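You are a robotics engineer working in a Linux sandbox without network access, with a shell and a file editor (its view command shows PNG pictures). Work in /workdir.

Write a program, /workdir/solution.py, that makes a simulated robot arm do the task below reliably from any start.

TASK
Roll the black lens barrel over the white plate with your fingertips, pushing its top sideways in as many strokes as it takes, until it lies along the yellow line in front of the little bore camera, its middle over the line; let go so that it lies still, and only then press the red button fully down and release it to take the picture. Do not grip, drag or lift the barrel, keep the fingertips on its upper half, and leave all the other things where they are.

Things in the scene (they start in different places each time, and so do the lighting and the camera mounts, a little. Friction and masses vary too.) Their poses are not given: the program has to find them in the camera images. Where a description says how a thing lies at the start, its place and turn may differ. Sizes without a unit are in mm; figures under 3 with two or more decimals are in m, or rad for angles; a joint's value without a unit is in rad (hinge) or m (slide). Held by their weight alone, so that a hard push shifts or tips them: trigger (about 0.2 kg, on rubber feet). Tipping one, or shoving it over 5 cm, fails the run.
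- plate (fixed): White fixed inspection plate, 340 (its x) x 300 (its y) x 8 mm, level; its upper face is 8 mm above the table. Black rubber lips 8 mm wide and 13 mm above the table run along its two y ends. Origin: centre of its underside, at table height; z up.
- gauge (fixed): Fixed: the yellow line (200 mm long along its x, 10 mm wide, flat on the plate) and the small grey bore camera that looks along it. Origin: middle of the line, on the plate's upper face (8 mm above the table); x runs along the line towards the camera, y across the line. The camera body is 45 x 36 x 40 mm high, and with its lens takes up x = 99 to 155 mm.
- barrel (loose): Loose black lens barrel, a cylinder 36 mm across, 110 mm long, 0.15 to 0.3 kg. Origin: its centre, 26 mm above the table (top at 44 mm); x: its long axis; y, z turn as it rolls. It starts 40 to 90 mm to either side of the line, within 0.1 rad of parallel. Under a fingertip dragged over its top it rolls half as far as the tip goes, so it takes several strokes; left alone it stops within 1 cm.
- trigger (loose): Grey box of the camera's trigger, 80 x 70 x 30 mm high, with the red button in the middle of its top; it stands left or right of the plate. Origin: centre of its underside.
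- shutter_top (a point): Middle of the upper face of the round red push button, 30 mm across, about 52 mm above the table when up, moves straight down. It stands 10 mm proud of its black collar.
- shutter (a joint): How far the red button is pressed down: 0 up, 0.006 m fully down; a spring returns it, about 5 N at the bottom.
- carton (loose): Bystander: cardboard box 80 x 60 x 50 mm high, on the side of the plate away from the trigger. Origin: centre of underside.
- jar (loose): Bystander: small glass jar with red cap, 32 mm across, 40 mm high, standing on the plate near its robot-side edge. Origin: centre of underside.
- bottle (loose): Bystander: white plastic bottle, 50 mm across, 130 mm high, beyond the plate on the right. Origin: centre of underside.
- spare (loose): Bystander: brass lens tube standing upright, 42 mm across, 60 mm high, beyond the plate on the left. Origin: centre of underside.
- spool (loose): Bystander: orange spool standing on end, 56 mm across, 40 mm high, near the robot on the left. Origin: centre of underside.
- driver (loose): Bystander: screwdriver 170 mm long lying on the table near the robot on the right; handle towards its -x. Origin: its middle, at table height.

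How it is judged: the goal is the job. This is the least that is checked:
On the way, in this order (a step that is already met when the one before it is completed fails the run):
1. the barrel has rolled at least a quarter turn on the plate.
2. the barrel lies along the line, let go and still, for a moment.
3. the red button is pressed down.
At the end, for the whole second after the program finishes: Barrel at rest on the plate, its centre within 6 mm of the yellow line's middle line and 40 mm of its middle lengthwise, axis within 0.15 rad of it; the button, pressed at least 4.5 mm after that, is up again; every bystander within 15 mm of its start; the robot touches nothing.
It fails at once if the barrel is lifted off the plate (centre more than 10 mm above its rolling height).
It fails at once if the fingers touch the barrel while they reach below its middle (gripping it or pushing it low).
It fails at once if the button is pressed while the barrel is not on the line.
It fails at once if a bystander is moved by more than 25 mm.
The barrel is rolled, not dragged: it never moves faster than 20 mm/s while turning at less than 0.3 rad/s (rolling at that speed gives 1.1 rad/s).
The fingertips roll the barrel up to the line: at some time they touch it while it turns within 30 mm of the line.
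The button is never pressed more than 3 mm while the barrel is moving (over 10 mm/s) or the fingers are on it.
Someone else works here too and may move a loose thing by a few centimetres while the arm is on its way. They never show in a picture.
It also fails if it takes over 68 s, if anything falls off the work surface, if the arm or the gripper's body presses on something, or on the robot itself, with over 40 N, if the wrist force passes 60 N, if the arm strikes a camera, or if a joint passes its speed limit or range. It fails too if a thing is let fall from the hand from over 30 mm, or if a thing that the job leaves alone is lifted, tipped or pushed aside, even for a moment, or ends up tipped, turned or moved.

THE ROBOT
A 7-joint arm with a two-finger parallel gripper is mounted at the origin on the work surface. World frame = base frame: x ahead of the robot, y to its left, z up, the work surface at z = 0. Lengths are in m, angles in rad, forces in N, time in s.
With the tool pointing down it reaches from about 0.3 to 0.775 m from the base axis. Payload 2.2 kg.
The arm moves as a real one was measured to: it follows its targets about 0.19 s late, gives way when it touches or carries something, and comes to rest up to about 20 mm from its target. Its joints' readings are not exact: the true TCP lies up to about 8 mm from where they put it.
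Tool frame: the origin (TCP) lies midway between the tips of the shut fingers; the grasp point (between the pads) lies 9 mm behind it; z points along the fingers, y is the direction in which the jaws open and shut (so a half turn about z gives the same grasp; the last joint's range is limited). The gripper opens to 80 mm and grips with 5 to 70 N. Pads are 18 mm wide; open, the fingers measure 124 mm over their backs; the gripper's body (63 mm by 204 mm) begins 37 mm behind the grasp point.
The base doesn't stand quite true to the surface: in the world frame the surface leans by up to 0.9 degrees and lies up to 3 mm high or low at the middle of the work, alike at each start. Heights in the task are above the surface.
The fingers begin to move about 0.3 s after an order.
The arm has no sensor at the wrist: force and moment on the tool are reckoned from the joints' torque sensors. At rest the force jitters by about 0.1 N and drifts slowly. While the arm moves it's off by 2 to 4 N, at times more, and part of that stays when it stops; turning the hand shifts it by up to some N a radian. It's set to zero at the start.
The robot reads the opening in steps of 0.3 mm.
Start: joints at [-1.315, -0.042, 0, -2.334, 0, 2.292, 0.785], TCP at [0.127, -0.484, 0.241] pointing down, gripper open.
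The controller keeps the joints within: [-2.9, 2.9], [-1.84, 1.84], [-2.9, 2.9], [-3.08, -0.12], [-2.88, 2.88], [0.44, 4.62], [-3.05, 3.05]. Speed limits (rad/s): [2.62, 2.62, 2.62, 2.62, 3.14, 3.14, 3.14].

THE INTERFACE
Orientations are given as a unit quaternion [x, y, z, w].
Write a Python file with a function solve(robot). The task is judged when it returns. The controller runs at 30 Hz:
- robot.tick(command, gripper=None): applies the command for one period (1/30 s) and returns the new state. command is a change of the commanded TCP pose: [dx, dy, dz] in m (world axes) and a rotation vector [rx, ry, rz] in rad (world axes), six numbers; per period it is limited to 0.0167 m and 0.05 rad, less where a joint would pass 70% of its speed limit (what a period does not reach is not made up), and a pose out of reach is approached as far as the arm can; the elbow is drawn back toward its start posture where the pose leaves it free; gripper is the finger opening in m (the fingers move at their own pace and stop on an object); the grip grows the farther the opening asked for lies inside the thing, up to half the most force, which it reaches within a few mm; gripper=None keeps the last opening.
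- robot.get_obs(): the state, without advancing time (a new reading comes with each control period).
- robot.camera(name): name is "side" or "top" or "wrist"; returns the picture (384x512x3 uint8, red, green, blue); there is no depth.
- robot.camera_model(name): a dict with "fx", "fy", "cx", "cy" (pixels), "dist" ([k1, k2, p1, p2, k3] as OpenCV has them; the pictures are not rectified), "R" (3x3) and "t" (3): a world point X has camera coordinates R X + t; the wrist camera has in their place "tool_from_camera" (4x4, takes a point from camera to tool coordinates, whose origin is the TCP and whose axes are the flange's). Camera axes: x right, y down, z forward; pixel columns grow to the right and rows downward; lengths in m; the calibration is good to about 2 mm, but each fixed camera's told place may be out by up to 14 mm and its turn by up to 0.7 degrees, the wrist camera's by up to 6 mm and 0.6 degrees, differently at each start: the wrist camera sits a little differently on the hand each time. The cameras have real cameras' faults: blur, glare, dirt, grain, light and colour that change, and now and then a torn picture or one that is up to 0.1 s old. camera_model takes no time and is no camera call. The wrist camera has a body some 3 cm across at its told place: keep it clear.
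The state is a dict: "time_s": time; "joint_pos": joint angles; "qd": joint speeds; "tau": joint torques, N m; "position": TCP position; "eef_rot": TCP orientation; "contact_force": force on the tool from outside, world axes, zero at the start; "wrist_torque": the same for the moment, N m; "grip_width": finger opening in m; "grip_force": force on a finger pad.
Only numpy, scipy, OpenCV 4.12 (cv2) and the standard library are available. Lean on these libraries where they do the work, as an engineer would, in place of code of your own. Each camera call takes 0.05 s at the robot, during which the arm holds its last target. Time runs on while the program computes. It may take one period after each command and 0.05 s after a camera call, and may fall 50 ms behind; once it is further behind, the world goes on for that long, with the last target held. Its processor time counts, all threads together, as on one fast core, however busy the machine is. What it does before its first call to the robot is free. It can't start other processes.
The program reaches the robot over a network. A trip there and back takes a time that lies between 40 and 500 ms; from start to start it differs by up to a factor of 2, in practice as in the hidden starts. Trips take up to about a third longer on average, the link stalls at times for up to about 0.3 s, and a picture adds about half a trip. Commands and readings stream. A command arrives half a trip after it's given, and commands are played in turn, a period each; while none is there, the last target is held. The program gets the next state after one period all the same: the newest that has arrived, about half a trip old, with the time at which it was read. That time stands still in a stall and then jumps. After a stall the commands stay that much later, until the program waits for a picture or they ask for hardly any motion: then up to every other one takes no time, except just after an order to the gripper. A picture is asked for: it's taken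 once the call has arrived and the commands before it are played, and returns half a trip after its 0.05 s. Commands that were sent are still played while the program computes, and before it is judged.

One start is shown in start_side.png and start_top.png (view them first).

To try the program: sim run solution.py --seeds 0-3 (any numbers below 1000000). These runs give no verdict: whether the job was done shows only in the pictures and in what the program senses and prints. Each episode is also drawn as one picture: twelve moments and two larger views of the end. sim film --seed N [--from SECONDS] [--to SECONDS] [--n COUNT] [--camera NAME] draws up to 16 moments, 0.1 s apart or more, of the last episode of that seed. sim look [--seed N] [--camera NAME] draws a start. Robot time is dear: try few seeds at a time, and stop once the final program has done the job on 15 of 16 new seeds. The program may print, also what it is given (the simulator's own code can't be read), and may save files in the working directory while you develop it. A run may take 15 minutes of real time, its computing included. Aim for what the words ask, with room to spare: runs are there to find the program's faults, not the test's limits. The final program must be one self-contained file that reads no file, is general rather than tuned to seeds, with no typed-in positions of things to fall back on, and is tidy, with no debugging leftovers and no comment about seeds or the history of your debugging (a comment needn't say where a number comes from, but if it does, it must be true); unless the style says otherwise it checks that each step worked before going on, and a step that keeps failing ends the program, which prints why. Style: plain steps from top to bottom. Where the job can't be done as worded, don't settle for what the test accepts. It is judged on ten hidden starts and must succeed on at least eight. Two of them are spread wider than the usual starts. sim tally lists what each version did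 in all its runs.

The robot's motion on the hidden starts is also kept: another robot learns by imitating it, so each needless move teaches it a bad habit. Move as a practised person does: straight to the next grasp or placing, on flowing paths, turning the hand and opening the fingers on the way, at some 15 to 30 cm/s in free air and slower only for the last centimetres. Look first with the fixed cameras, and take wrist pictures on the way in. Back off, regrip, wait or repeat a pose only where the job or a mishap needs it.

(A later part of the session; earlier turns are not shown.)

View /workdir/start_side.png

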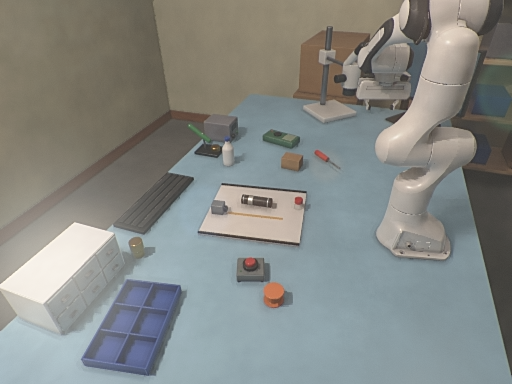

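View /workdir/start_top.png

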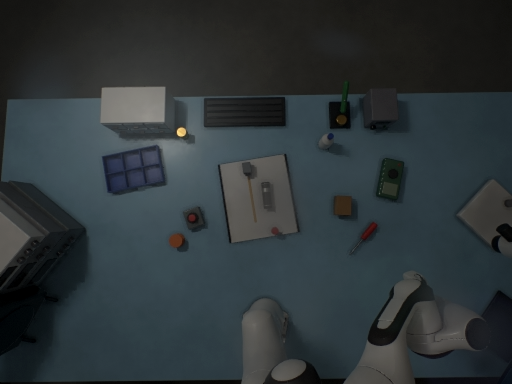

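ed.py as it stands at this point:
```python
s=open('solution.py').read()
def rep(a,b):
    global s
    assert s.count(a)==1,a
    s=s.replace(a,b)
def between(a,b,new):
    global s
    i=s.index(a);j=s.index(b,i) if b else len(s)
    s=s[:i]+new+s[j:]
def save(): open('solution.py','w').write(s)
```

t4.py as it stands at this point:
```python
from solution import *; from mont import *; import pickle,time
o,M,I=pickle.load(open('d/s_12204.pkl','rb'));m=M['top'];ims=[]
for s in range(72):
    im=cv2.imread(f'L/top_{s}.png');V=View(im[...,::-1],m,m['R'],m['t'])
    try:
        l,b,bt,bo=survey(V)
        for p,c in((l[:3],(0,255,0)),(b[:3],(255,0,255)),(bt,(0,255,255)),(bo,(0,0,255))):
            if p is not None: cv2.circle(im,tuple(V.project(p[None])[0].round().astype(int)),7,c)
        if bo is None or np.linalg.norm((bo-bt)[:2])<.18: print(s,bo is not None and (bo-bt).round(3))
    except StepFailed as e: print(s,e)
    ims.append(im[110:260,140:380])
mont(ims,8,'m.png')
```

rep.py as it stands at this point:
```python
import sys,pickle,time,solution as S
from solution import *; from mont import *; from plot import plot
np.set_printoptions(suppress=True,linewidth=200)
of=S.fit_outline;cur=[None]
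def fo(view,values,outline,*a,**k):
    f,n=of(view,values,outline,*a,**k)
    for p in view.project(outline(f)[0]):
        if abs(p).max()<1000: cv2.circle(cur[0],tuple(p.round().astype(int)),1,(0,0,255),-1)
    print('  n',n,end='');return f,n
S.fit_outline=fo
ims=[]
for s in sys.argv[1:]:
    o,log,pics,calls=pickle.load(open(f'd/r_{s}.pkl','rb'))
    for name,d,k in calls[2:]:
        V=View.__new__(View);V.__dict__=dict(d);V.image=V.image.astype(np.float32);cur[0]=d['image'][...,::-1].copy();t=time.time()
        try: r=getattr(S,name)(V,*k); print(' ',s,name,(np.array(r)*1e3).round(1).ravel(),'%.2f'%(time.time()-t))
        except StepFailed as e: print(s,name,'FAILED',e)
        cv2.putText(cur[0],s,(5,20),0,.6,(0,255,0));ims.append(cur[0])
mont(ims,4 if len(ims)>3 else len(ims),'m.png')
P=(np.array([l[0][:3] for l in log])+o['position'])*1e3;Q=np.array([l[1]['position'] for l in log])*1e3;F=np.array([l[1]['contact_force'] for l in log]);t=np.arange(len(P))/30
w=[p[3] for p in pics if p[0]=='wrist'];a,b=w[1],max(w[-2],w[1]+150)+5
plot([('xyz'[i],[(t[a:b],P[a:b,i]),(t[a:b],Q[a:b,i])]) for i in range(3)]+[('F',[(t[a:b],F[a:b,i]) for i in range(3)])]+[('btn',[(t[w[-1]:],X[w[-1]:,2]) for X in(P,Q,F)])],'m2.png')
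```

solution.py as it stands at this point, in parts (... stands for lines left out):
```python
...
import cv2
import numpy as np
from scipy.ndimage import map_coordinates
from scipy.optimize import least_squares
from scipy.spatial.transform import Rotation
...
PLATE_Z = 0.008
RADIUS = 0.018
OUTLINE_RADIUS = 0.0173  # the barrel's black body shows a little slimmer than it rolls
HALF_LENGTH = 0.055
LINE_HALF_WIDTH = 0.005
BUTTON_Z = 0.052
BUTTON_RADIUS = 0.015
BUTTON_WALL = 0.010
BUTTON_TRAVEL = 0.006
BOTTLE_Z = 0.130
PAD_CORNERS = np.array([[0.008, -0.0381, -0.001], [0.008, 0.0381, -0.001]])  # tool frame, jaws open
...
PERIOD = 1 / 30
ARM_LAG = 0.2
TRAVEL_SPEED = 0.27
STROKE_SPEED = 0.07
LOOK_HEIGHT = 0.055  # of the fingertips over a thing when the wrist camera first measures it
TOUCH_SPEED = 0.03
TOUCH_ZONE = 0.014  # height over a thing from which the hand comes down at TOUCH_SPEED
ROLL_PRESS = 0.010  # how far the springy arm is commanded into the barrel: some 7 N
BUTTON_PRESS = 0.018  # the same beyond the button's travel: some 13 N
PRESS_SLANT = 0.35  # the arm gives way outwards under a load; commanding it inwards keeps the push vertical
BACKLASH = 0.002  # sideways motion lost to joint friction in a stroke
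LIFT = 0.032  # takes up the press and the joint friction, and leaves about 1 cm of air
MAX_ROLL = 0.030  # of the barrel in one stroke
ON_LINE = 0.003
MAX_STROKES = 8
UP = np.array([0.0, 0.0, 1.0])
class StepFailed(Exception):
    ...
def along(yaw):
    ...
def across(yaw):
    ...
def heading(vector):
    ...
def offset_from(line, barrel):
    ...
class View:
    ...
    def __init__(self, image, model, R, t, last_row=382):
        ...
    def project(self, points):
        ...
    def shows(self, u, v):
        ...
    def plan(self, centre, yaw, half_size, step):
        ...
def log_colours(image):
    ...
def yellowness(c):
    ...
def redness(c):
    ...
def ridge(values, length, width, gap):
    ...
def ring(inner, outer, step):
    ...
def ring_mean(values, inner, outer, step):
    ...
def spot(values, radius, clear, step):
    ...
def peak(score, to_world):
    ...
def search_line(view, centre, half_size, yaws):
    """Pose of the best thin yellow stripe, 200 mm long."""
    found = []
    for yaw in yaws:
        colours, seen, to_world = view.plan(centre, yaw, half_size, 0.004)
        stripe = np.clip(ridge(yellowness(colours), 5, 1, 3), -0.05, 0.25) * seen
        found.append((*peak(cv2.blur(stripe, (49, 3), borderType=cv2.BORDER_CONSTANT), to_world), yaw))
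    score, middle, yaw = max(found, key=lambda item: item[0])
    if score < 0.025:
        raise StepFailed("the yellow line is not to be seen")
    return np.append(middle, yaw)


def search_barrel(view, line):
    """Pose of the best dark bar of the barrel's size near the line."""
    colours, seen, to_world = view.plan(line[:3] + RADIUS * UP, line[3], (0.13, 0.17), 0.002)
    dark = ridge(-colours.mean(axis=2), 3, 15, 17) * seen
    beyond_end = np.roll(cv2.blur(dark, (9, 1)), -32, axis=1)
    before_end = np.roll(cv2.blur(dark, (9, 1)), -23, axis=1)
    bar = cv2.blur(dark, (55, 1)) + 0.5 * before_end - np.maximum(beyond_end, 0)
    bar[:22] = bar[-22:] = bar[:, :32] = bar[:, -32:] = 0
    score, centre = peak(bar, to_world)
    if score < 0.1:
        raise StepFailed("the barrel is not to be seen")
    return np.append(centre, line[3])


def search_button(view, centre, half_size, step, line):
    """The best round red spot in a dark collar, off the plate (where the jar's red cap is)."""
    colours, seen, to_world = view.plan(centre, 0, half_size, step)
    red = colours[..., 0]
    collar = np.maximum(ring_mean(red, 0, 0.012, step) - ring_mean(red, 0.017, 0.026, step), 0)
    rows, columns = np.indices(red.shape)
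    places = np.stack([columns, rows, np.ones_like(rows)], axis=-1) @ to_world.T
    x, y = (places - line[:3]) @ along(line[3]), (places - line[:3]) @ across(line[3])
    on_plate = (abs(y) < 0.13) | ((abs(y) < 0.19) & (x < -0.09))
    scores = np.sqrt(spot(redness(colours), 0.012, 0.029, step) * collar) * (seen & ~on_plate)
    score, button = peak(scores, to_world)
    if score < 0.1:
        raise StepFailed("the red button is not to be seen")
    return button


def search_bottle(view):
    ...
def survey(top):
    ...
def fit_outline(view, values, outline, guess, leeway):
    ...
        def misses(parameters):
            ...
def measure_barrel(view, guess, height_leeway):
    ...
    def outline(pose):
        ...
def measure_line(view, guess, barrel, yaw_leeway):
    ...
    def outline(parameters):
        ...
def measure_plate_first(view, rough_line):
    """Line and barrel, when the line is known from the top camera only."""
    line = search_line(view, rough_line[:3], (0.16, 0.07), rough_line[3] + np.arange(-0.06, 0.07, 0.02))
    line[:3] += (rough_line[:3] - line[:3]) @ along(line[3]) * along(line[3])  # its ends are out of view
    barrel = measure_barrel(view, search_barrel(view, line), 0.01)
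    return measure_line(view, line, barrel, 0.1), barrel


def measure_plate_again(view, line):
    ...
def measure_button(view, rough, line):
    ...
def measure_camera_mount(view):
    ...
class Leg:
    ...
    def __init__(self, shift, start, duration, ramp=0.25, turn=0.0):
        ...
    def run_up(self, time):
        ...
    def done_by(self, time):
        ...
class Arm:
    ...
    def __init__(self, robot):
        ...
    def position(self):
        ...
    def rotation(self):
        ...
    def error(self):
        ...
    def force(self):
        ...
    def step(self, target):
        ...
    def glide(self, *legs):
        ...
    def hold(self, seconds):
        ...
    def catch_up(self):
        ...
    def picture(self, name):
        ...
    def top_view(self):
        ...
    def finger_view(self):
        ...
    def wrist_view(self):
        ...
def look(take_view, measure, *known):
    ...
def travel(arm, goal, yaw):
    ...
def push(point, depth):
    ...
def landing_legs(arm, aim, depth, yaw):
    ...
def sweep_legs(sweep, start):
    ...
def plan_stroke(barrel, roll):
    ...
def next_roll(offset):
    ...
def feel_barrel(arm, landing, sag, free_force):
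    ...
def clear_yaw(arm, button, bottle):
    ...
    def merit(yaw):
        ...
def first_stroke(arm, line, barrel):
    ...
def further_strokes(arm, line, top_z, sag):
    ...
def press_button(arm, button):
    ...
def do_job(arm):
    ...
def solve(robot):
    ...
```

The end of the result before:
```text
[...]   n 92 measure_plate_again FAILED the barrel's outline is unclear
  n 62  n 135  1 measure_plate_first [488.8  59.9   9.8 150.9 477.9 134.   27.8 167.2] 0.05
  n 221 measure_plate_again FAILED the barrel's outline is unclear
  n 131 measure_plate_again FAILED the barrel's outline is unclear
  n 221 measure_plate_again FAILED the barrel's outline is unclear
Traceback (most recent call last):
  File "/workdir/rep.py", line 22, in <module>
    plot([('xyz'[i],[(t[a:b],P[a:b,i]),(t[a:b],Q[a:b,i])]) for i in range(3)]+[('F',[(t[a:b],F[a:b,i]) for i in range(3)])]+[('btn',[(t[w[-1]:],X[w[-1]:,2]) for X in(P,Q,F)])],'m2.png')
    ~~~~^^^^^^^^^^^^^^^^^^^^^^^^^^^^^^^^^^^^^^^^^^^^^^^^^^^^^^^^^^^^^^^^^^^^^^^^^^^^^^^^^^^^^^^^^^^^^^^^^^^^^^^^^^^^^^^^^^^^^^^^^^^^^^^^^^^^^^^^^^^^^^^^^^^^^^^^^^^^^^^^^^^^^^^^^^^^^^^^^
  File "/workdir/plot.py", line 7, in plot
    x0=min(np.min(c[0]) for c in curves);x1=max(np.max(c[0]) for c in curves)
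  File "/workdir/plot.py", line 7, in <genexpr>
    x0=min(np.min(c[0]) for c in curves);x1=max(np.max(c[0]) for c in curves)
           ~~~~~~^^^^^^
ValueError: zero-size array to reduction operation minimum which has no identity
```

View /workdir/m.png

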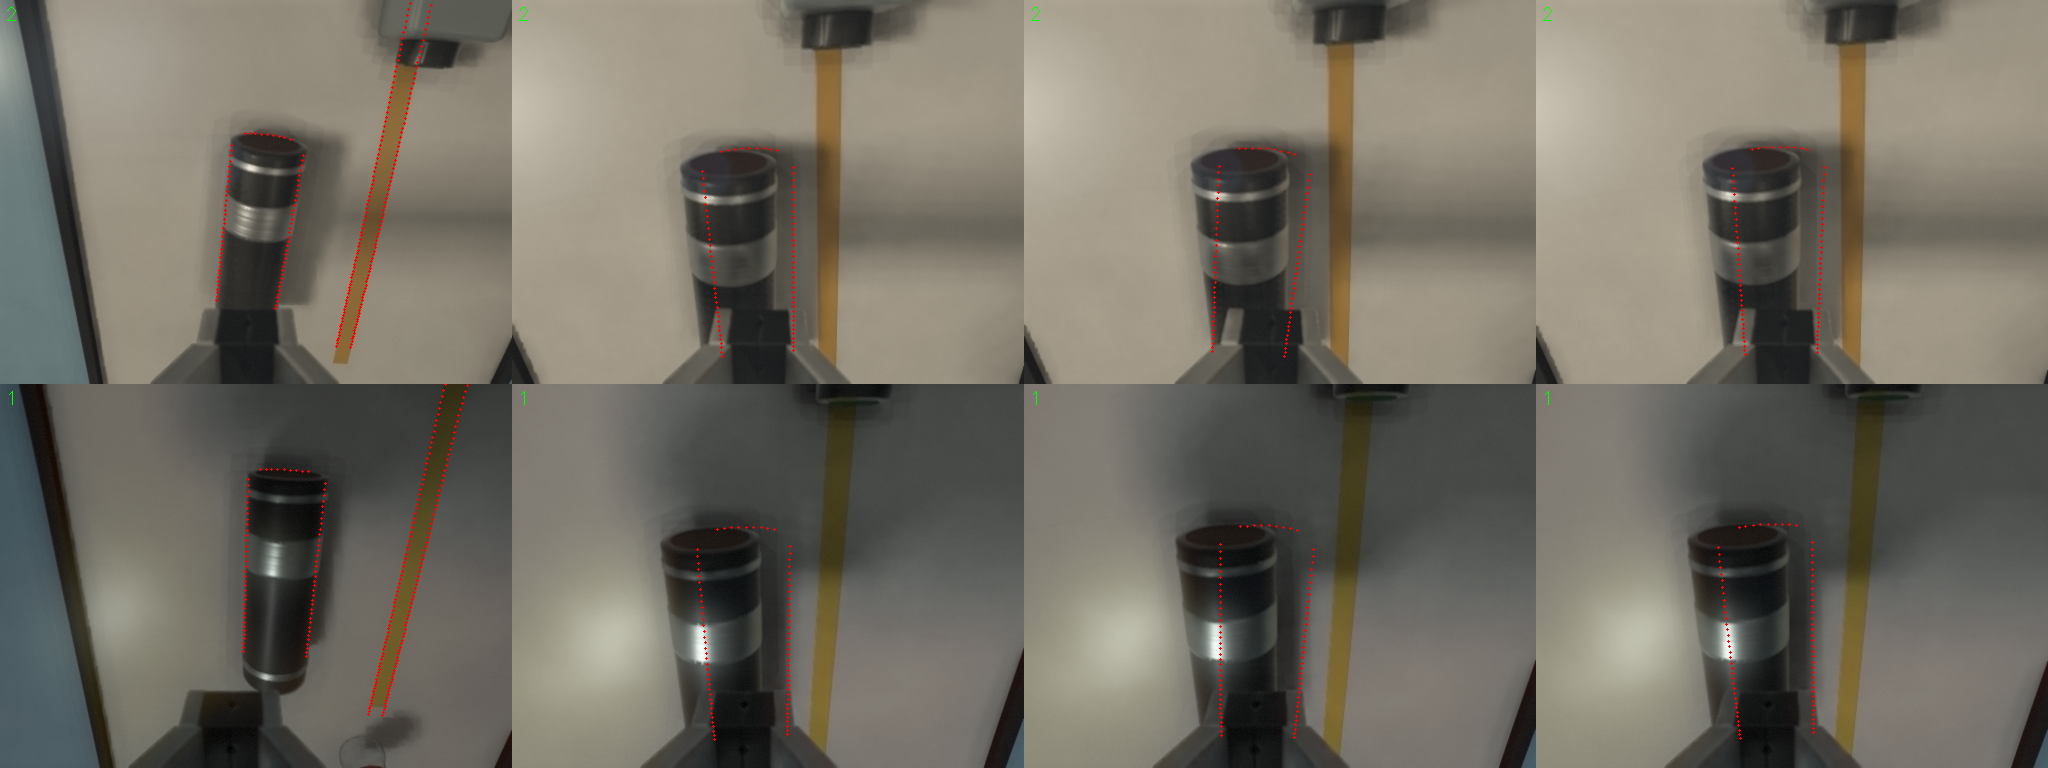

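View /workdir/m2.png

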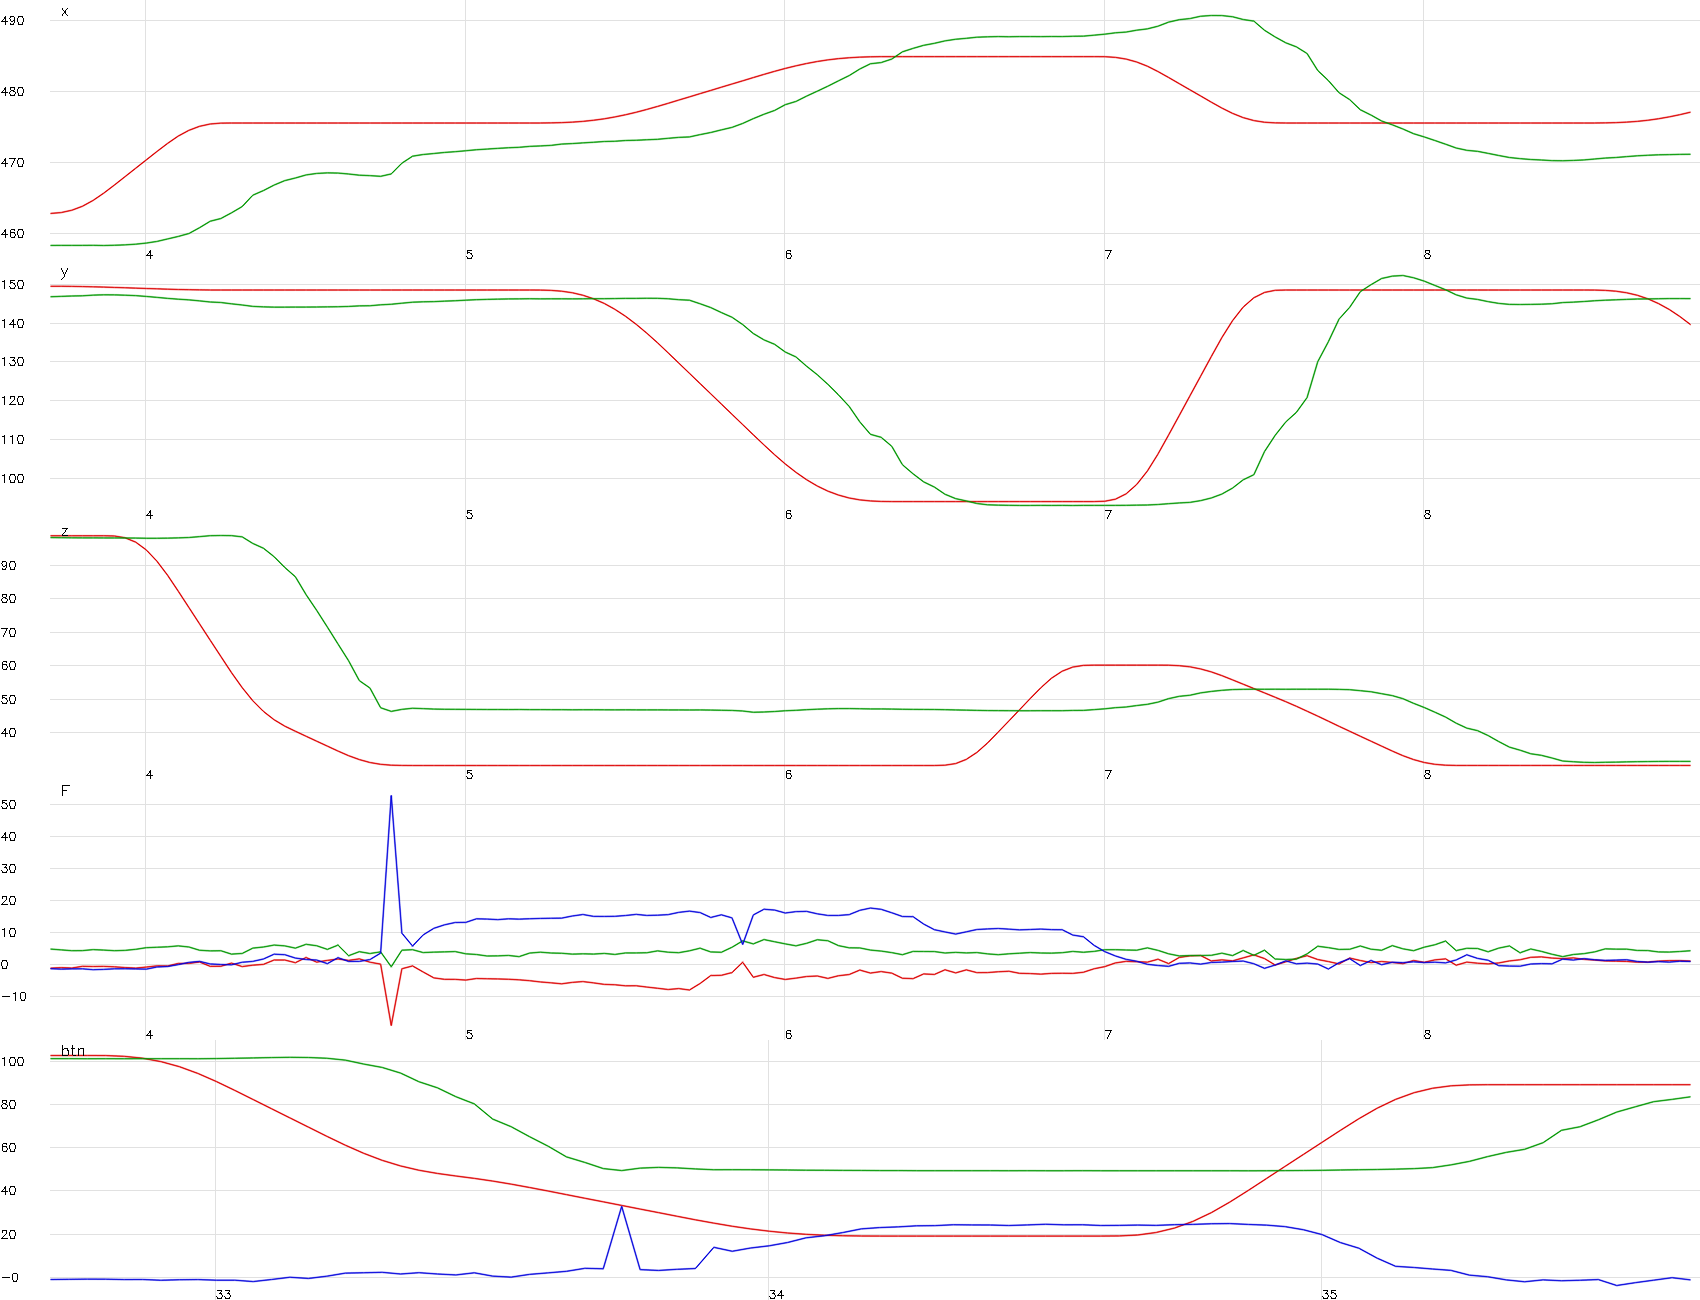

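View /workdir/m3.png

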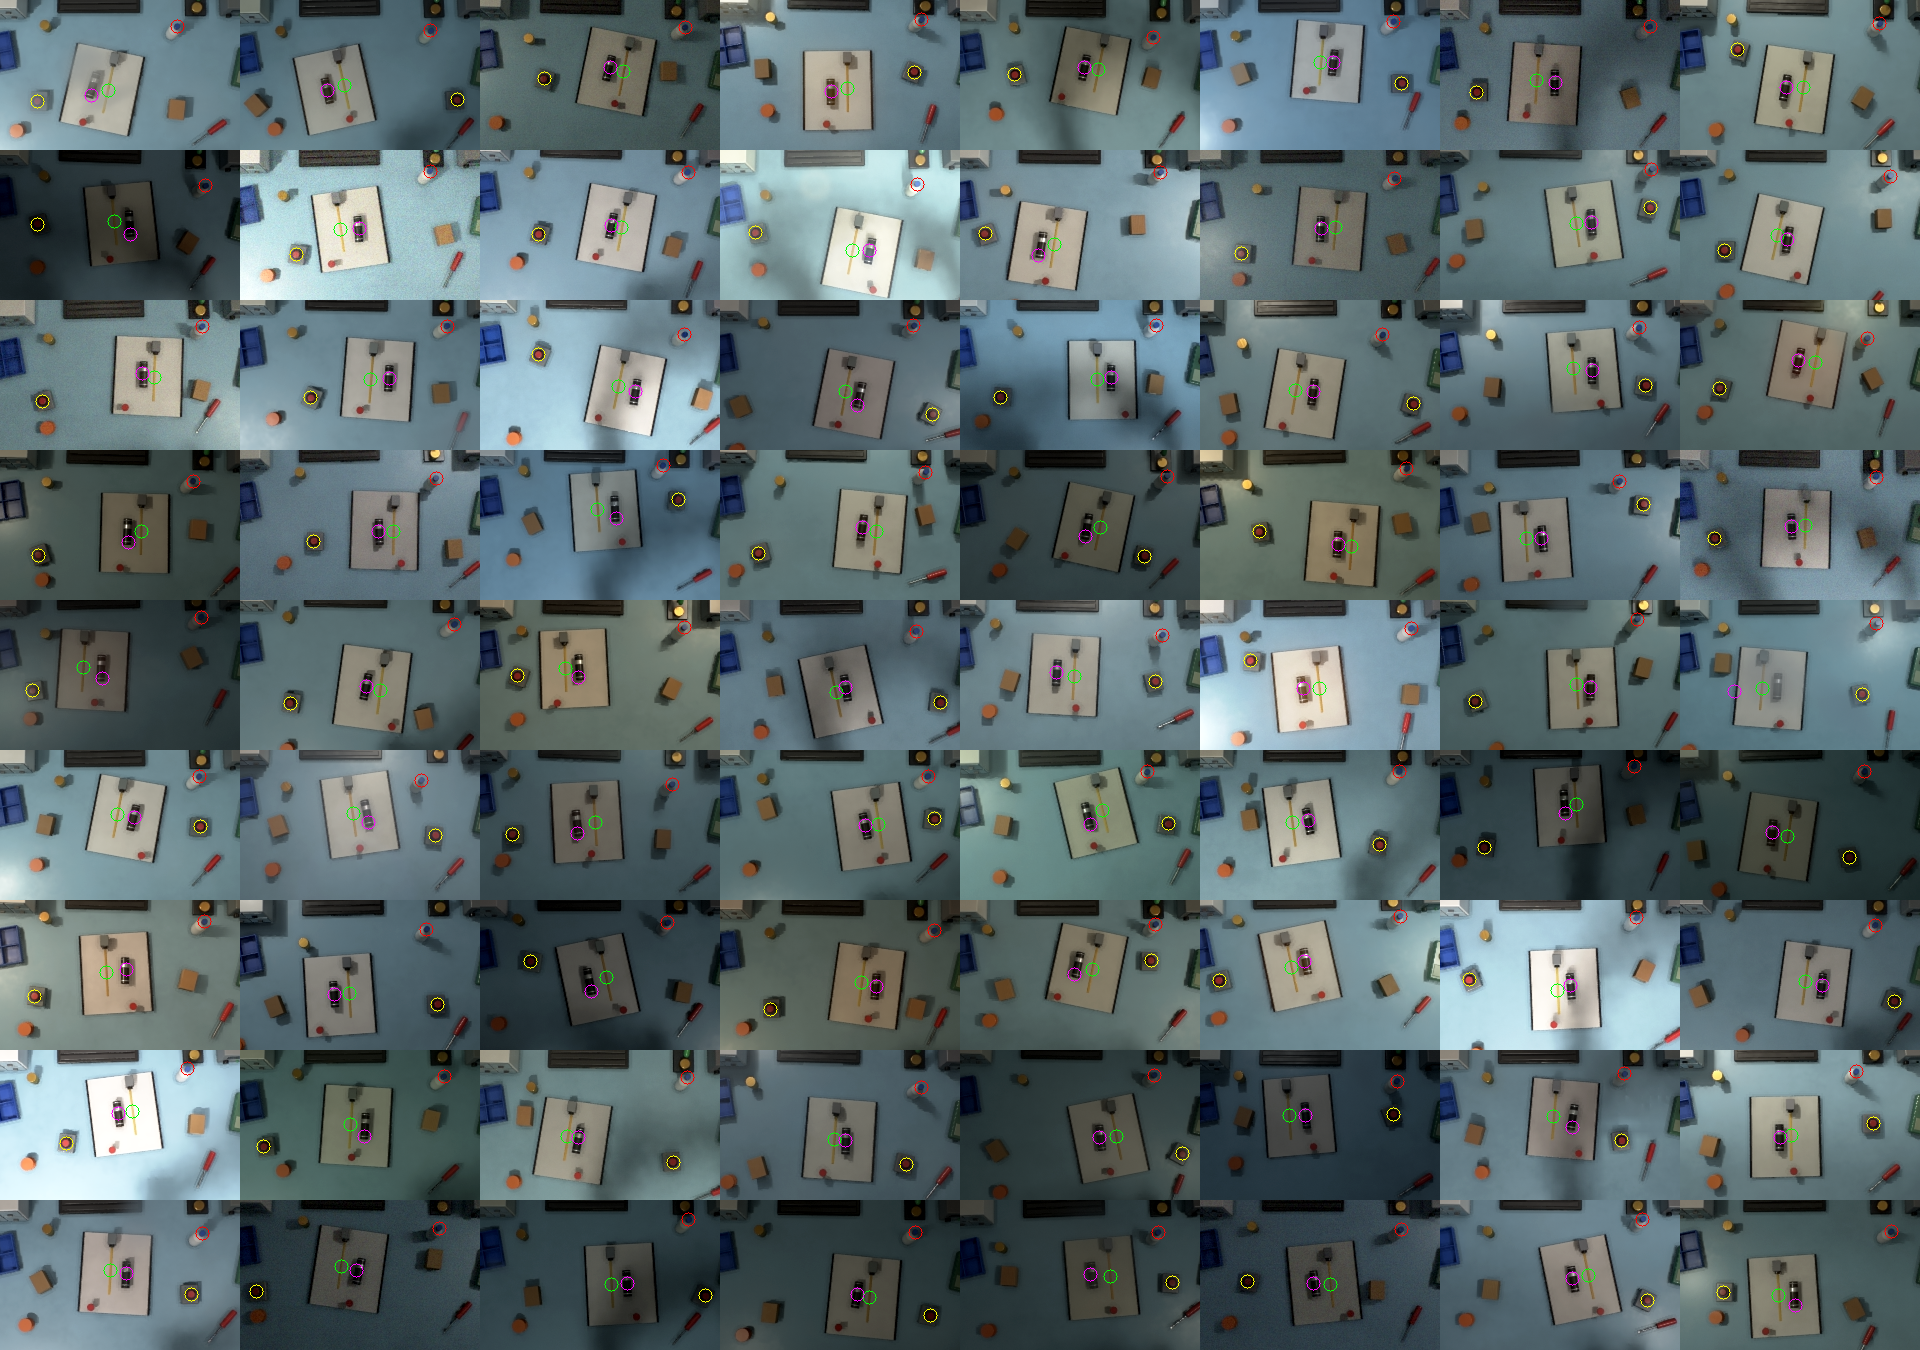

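```bash
cd /workdir; cat > e2.py <<'E'
from ed import *
between("def search_barrel","def search_button",'''def search_barrel(view, line):
    """Pose of the best dark bar of the barrel's size near the line. Unlike a shadow it has two sharp flanks."""
    colours, seen, to_world = view.plan(line[:3] + RADIUS * UP, line[3], (0.13, 0.17), 0.002)
    brightening = cv2.Sobel(cv2.GaussianBlur(colours.mean(axis=2), (0, 0), 1), -1, 0, 1)
    flanks = np.sqrt(np.roll(np.maximum(brightening, 0), -9, axis=0) * np.roll(np.maximum(-brightening, 0), 9, axis=0))
    flanks = cv2.GaussianBlur(flanks * seen, (0, 0), 1)
    flanks[:18] = flanks[-18:] = 0
    contrast = cv2.blur(flanks, (25, 1)).max()
    if contrast < 0.12:
        raise StepFailed("the barrel is not to be seen")
    bar = cv2.blur((flanks - 0.3 * contrast) * seen, (55, 1), borderType=cv2.BORDER_CONSTANT)
    bar[:, :30] = bar[:, -30:] = 0
    return np.append(peak(bar, to_world)[1], line[3])


''')
rep("found.append((*peak(cv2.blur(stripe, (49, 3), borderType=cv2.BORDER_CONSTANT), to_world), yaw))","stripe = cv2.blur(cv2.GaussianBlur(stripe, (1, 3), 0), (49, 1), borderType=cv2.BORDER_CONSTANT)\n        found.append((*peak(stripe, to_world), yaw))")
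rep("np.arange(-0.06, 0.07, 0.02)","np.arange(-0.1, 0.11, 0.02)")
save()
E
python3 e2.py; sed -i 's/t\[w\[-1\]:\],X\[w\[-1\]:,2\]/t[w[-1]-30:],X[w[-1]-30:,2]/' rep.py; python3 t4.py |grep -v '\['; cp m.png m3.png;  python3 rep.py 2 1
```

View /workdir/m3.png

```text
  n 60  n 114  2 measure_plate_first [ 562.  -122.2   10.  -235.   567.   -53.2   28.  -280.6] 0.06
  n 36  n 96  2 measure_plate_again [ 562.8 -120.1   11.9 -226.8  562.4  -74.3   29.9 -283.9] 0.05
  n 41  n 96  2 measure_plate_again [ 562.7 -120.3   11.9 -227.8  563.   -74.6   29.9 -284. ] 0.06
  n 38  n 96  2 measure_plate_again [ 562.7 -120.2   11.9 -227.7  563.   -74.5   29.9 -282.7] 0.06
  n 60  n 136  1 measure_plate_first [487.3  59.9  10.3 150.6 473.2 133.3  28.3 168.1] 0.06
  n 36  n 102  1 measure_plate_again [488.5  61.6  11.1 156.9 494.1 112.3  29.1 172.7] 0.05
  n 39  n 102  1 measure_plate_again [488.6  61.   11.1 156.9 493.9 111.6  29.1 171.5] 0.05
  n 36  n 102  1 measure_plate_again [488.6  60.9  11.1 156.8 494.6 111.7  29.1 170.3] 0.05
```

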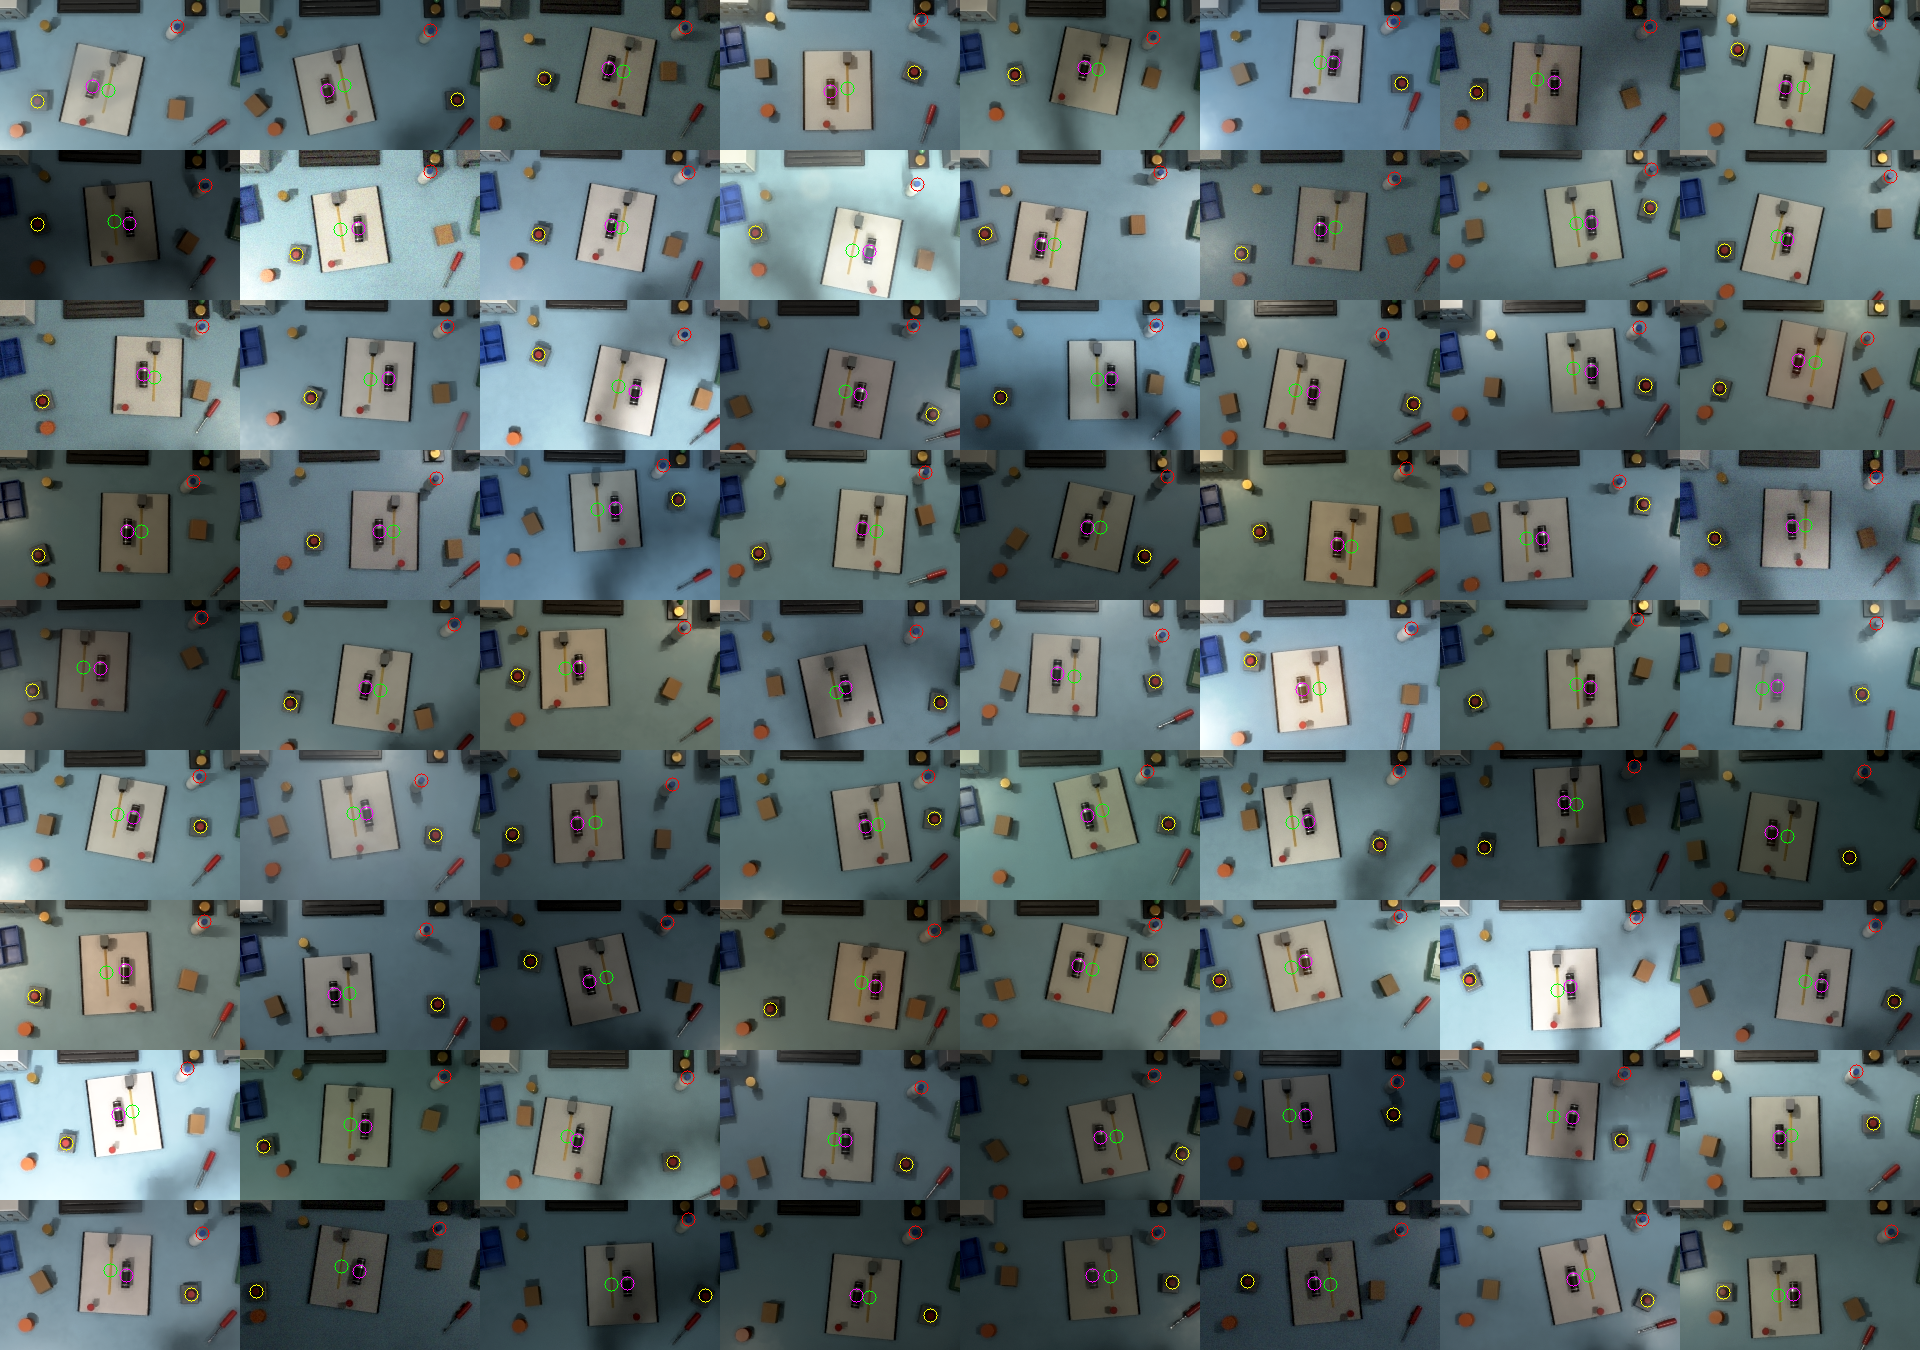

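View /workdir/m.png

View /workdir/m2.png

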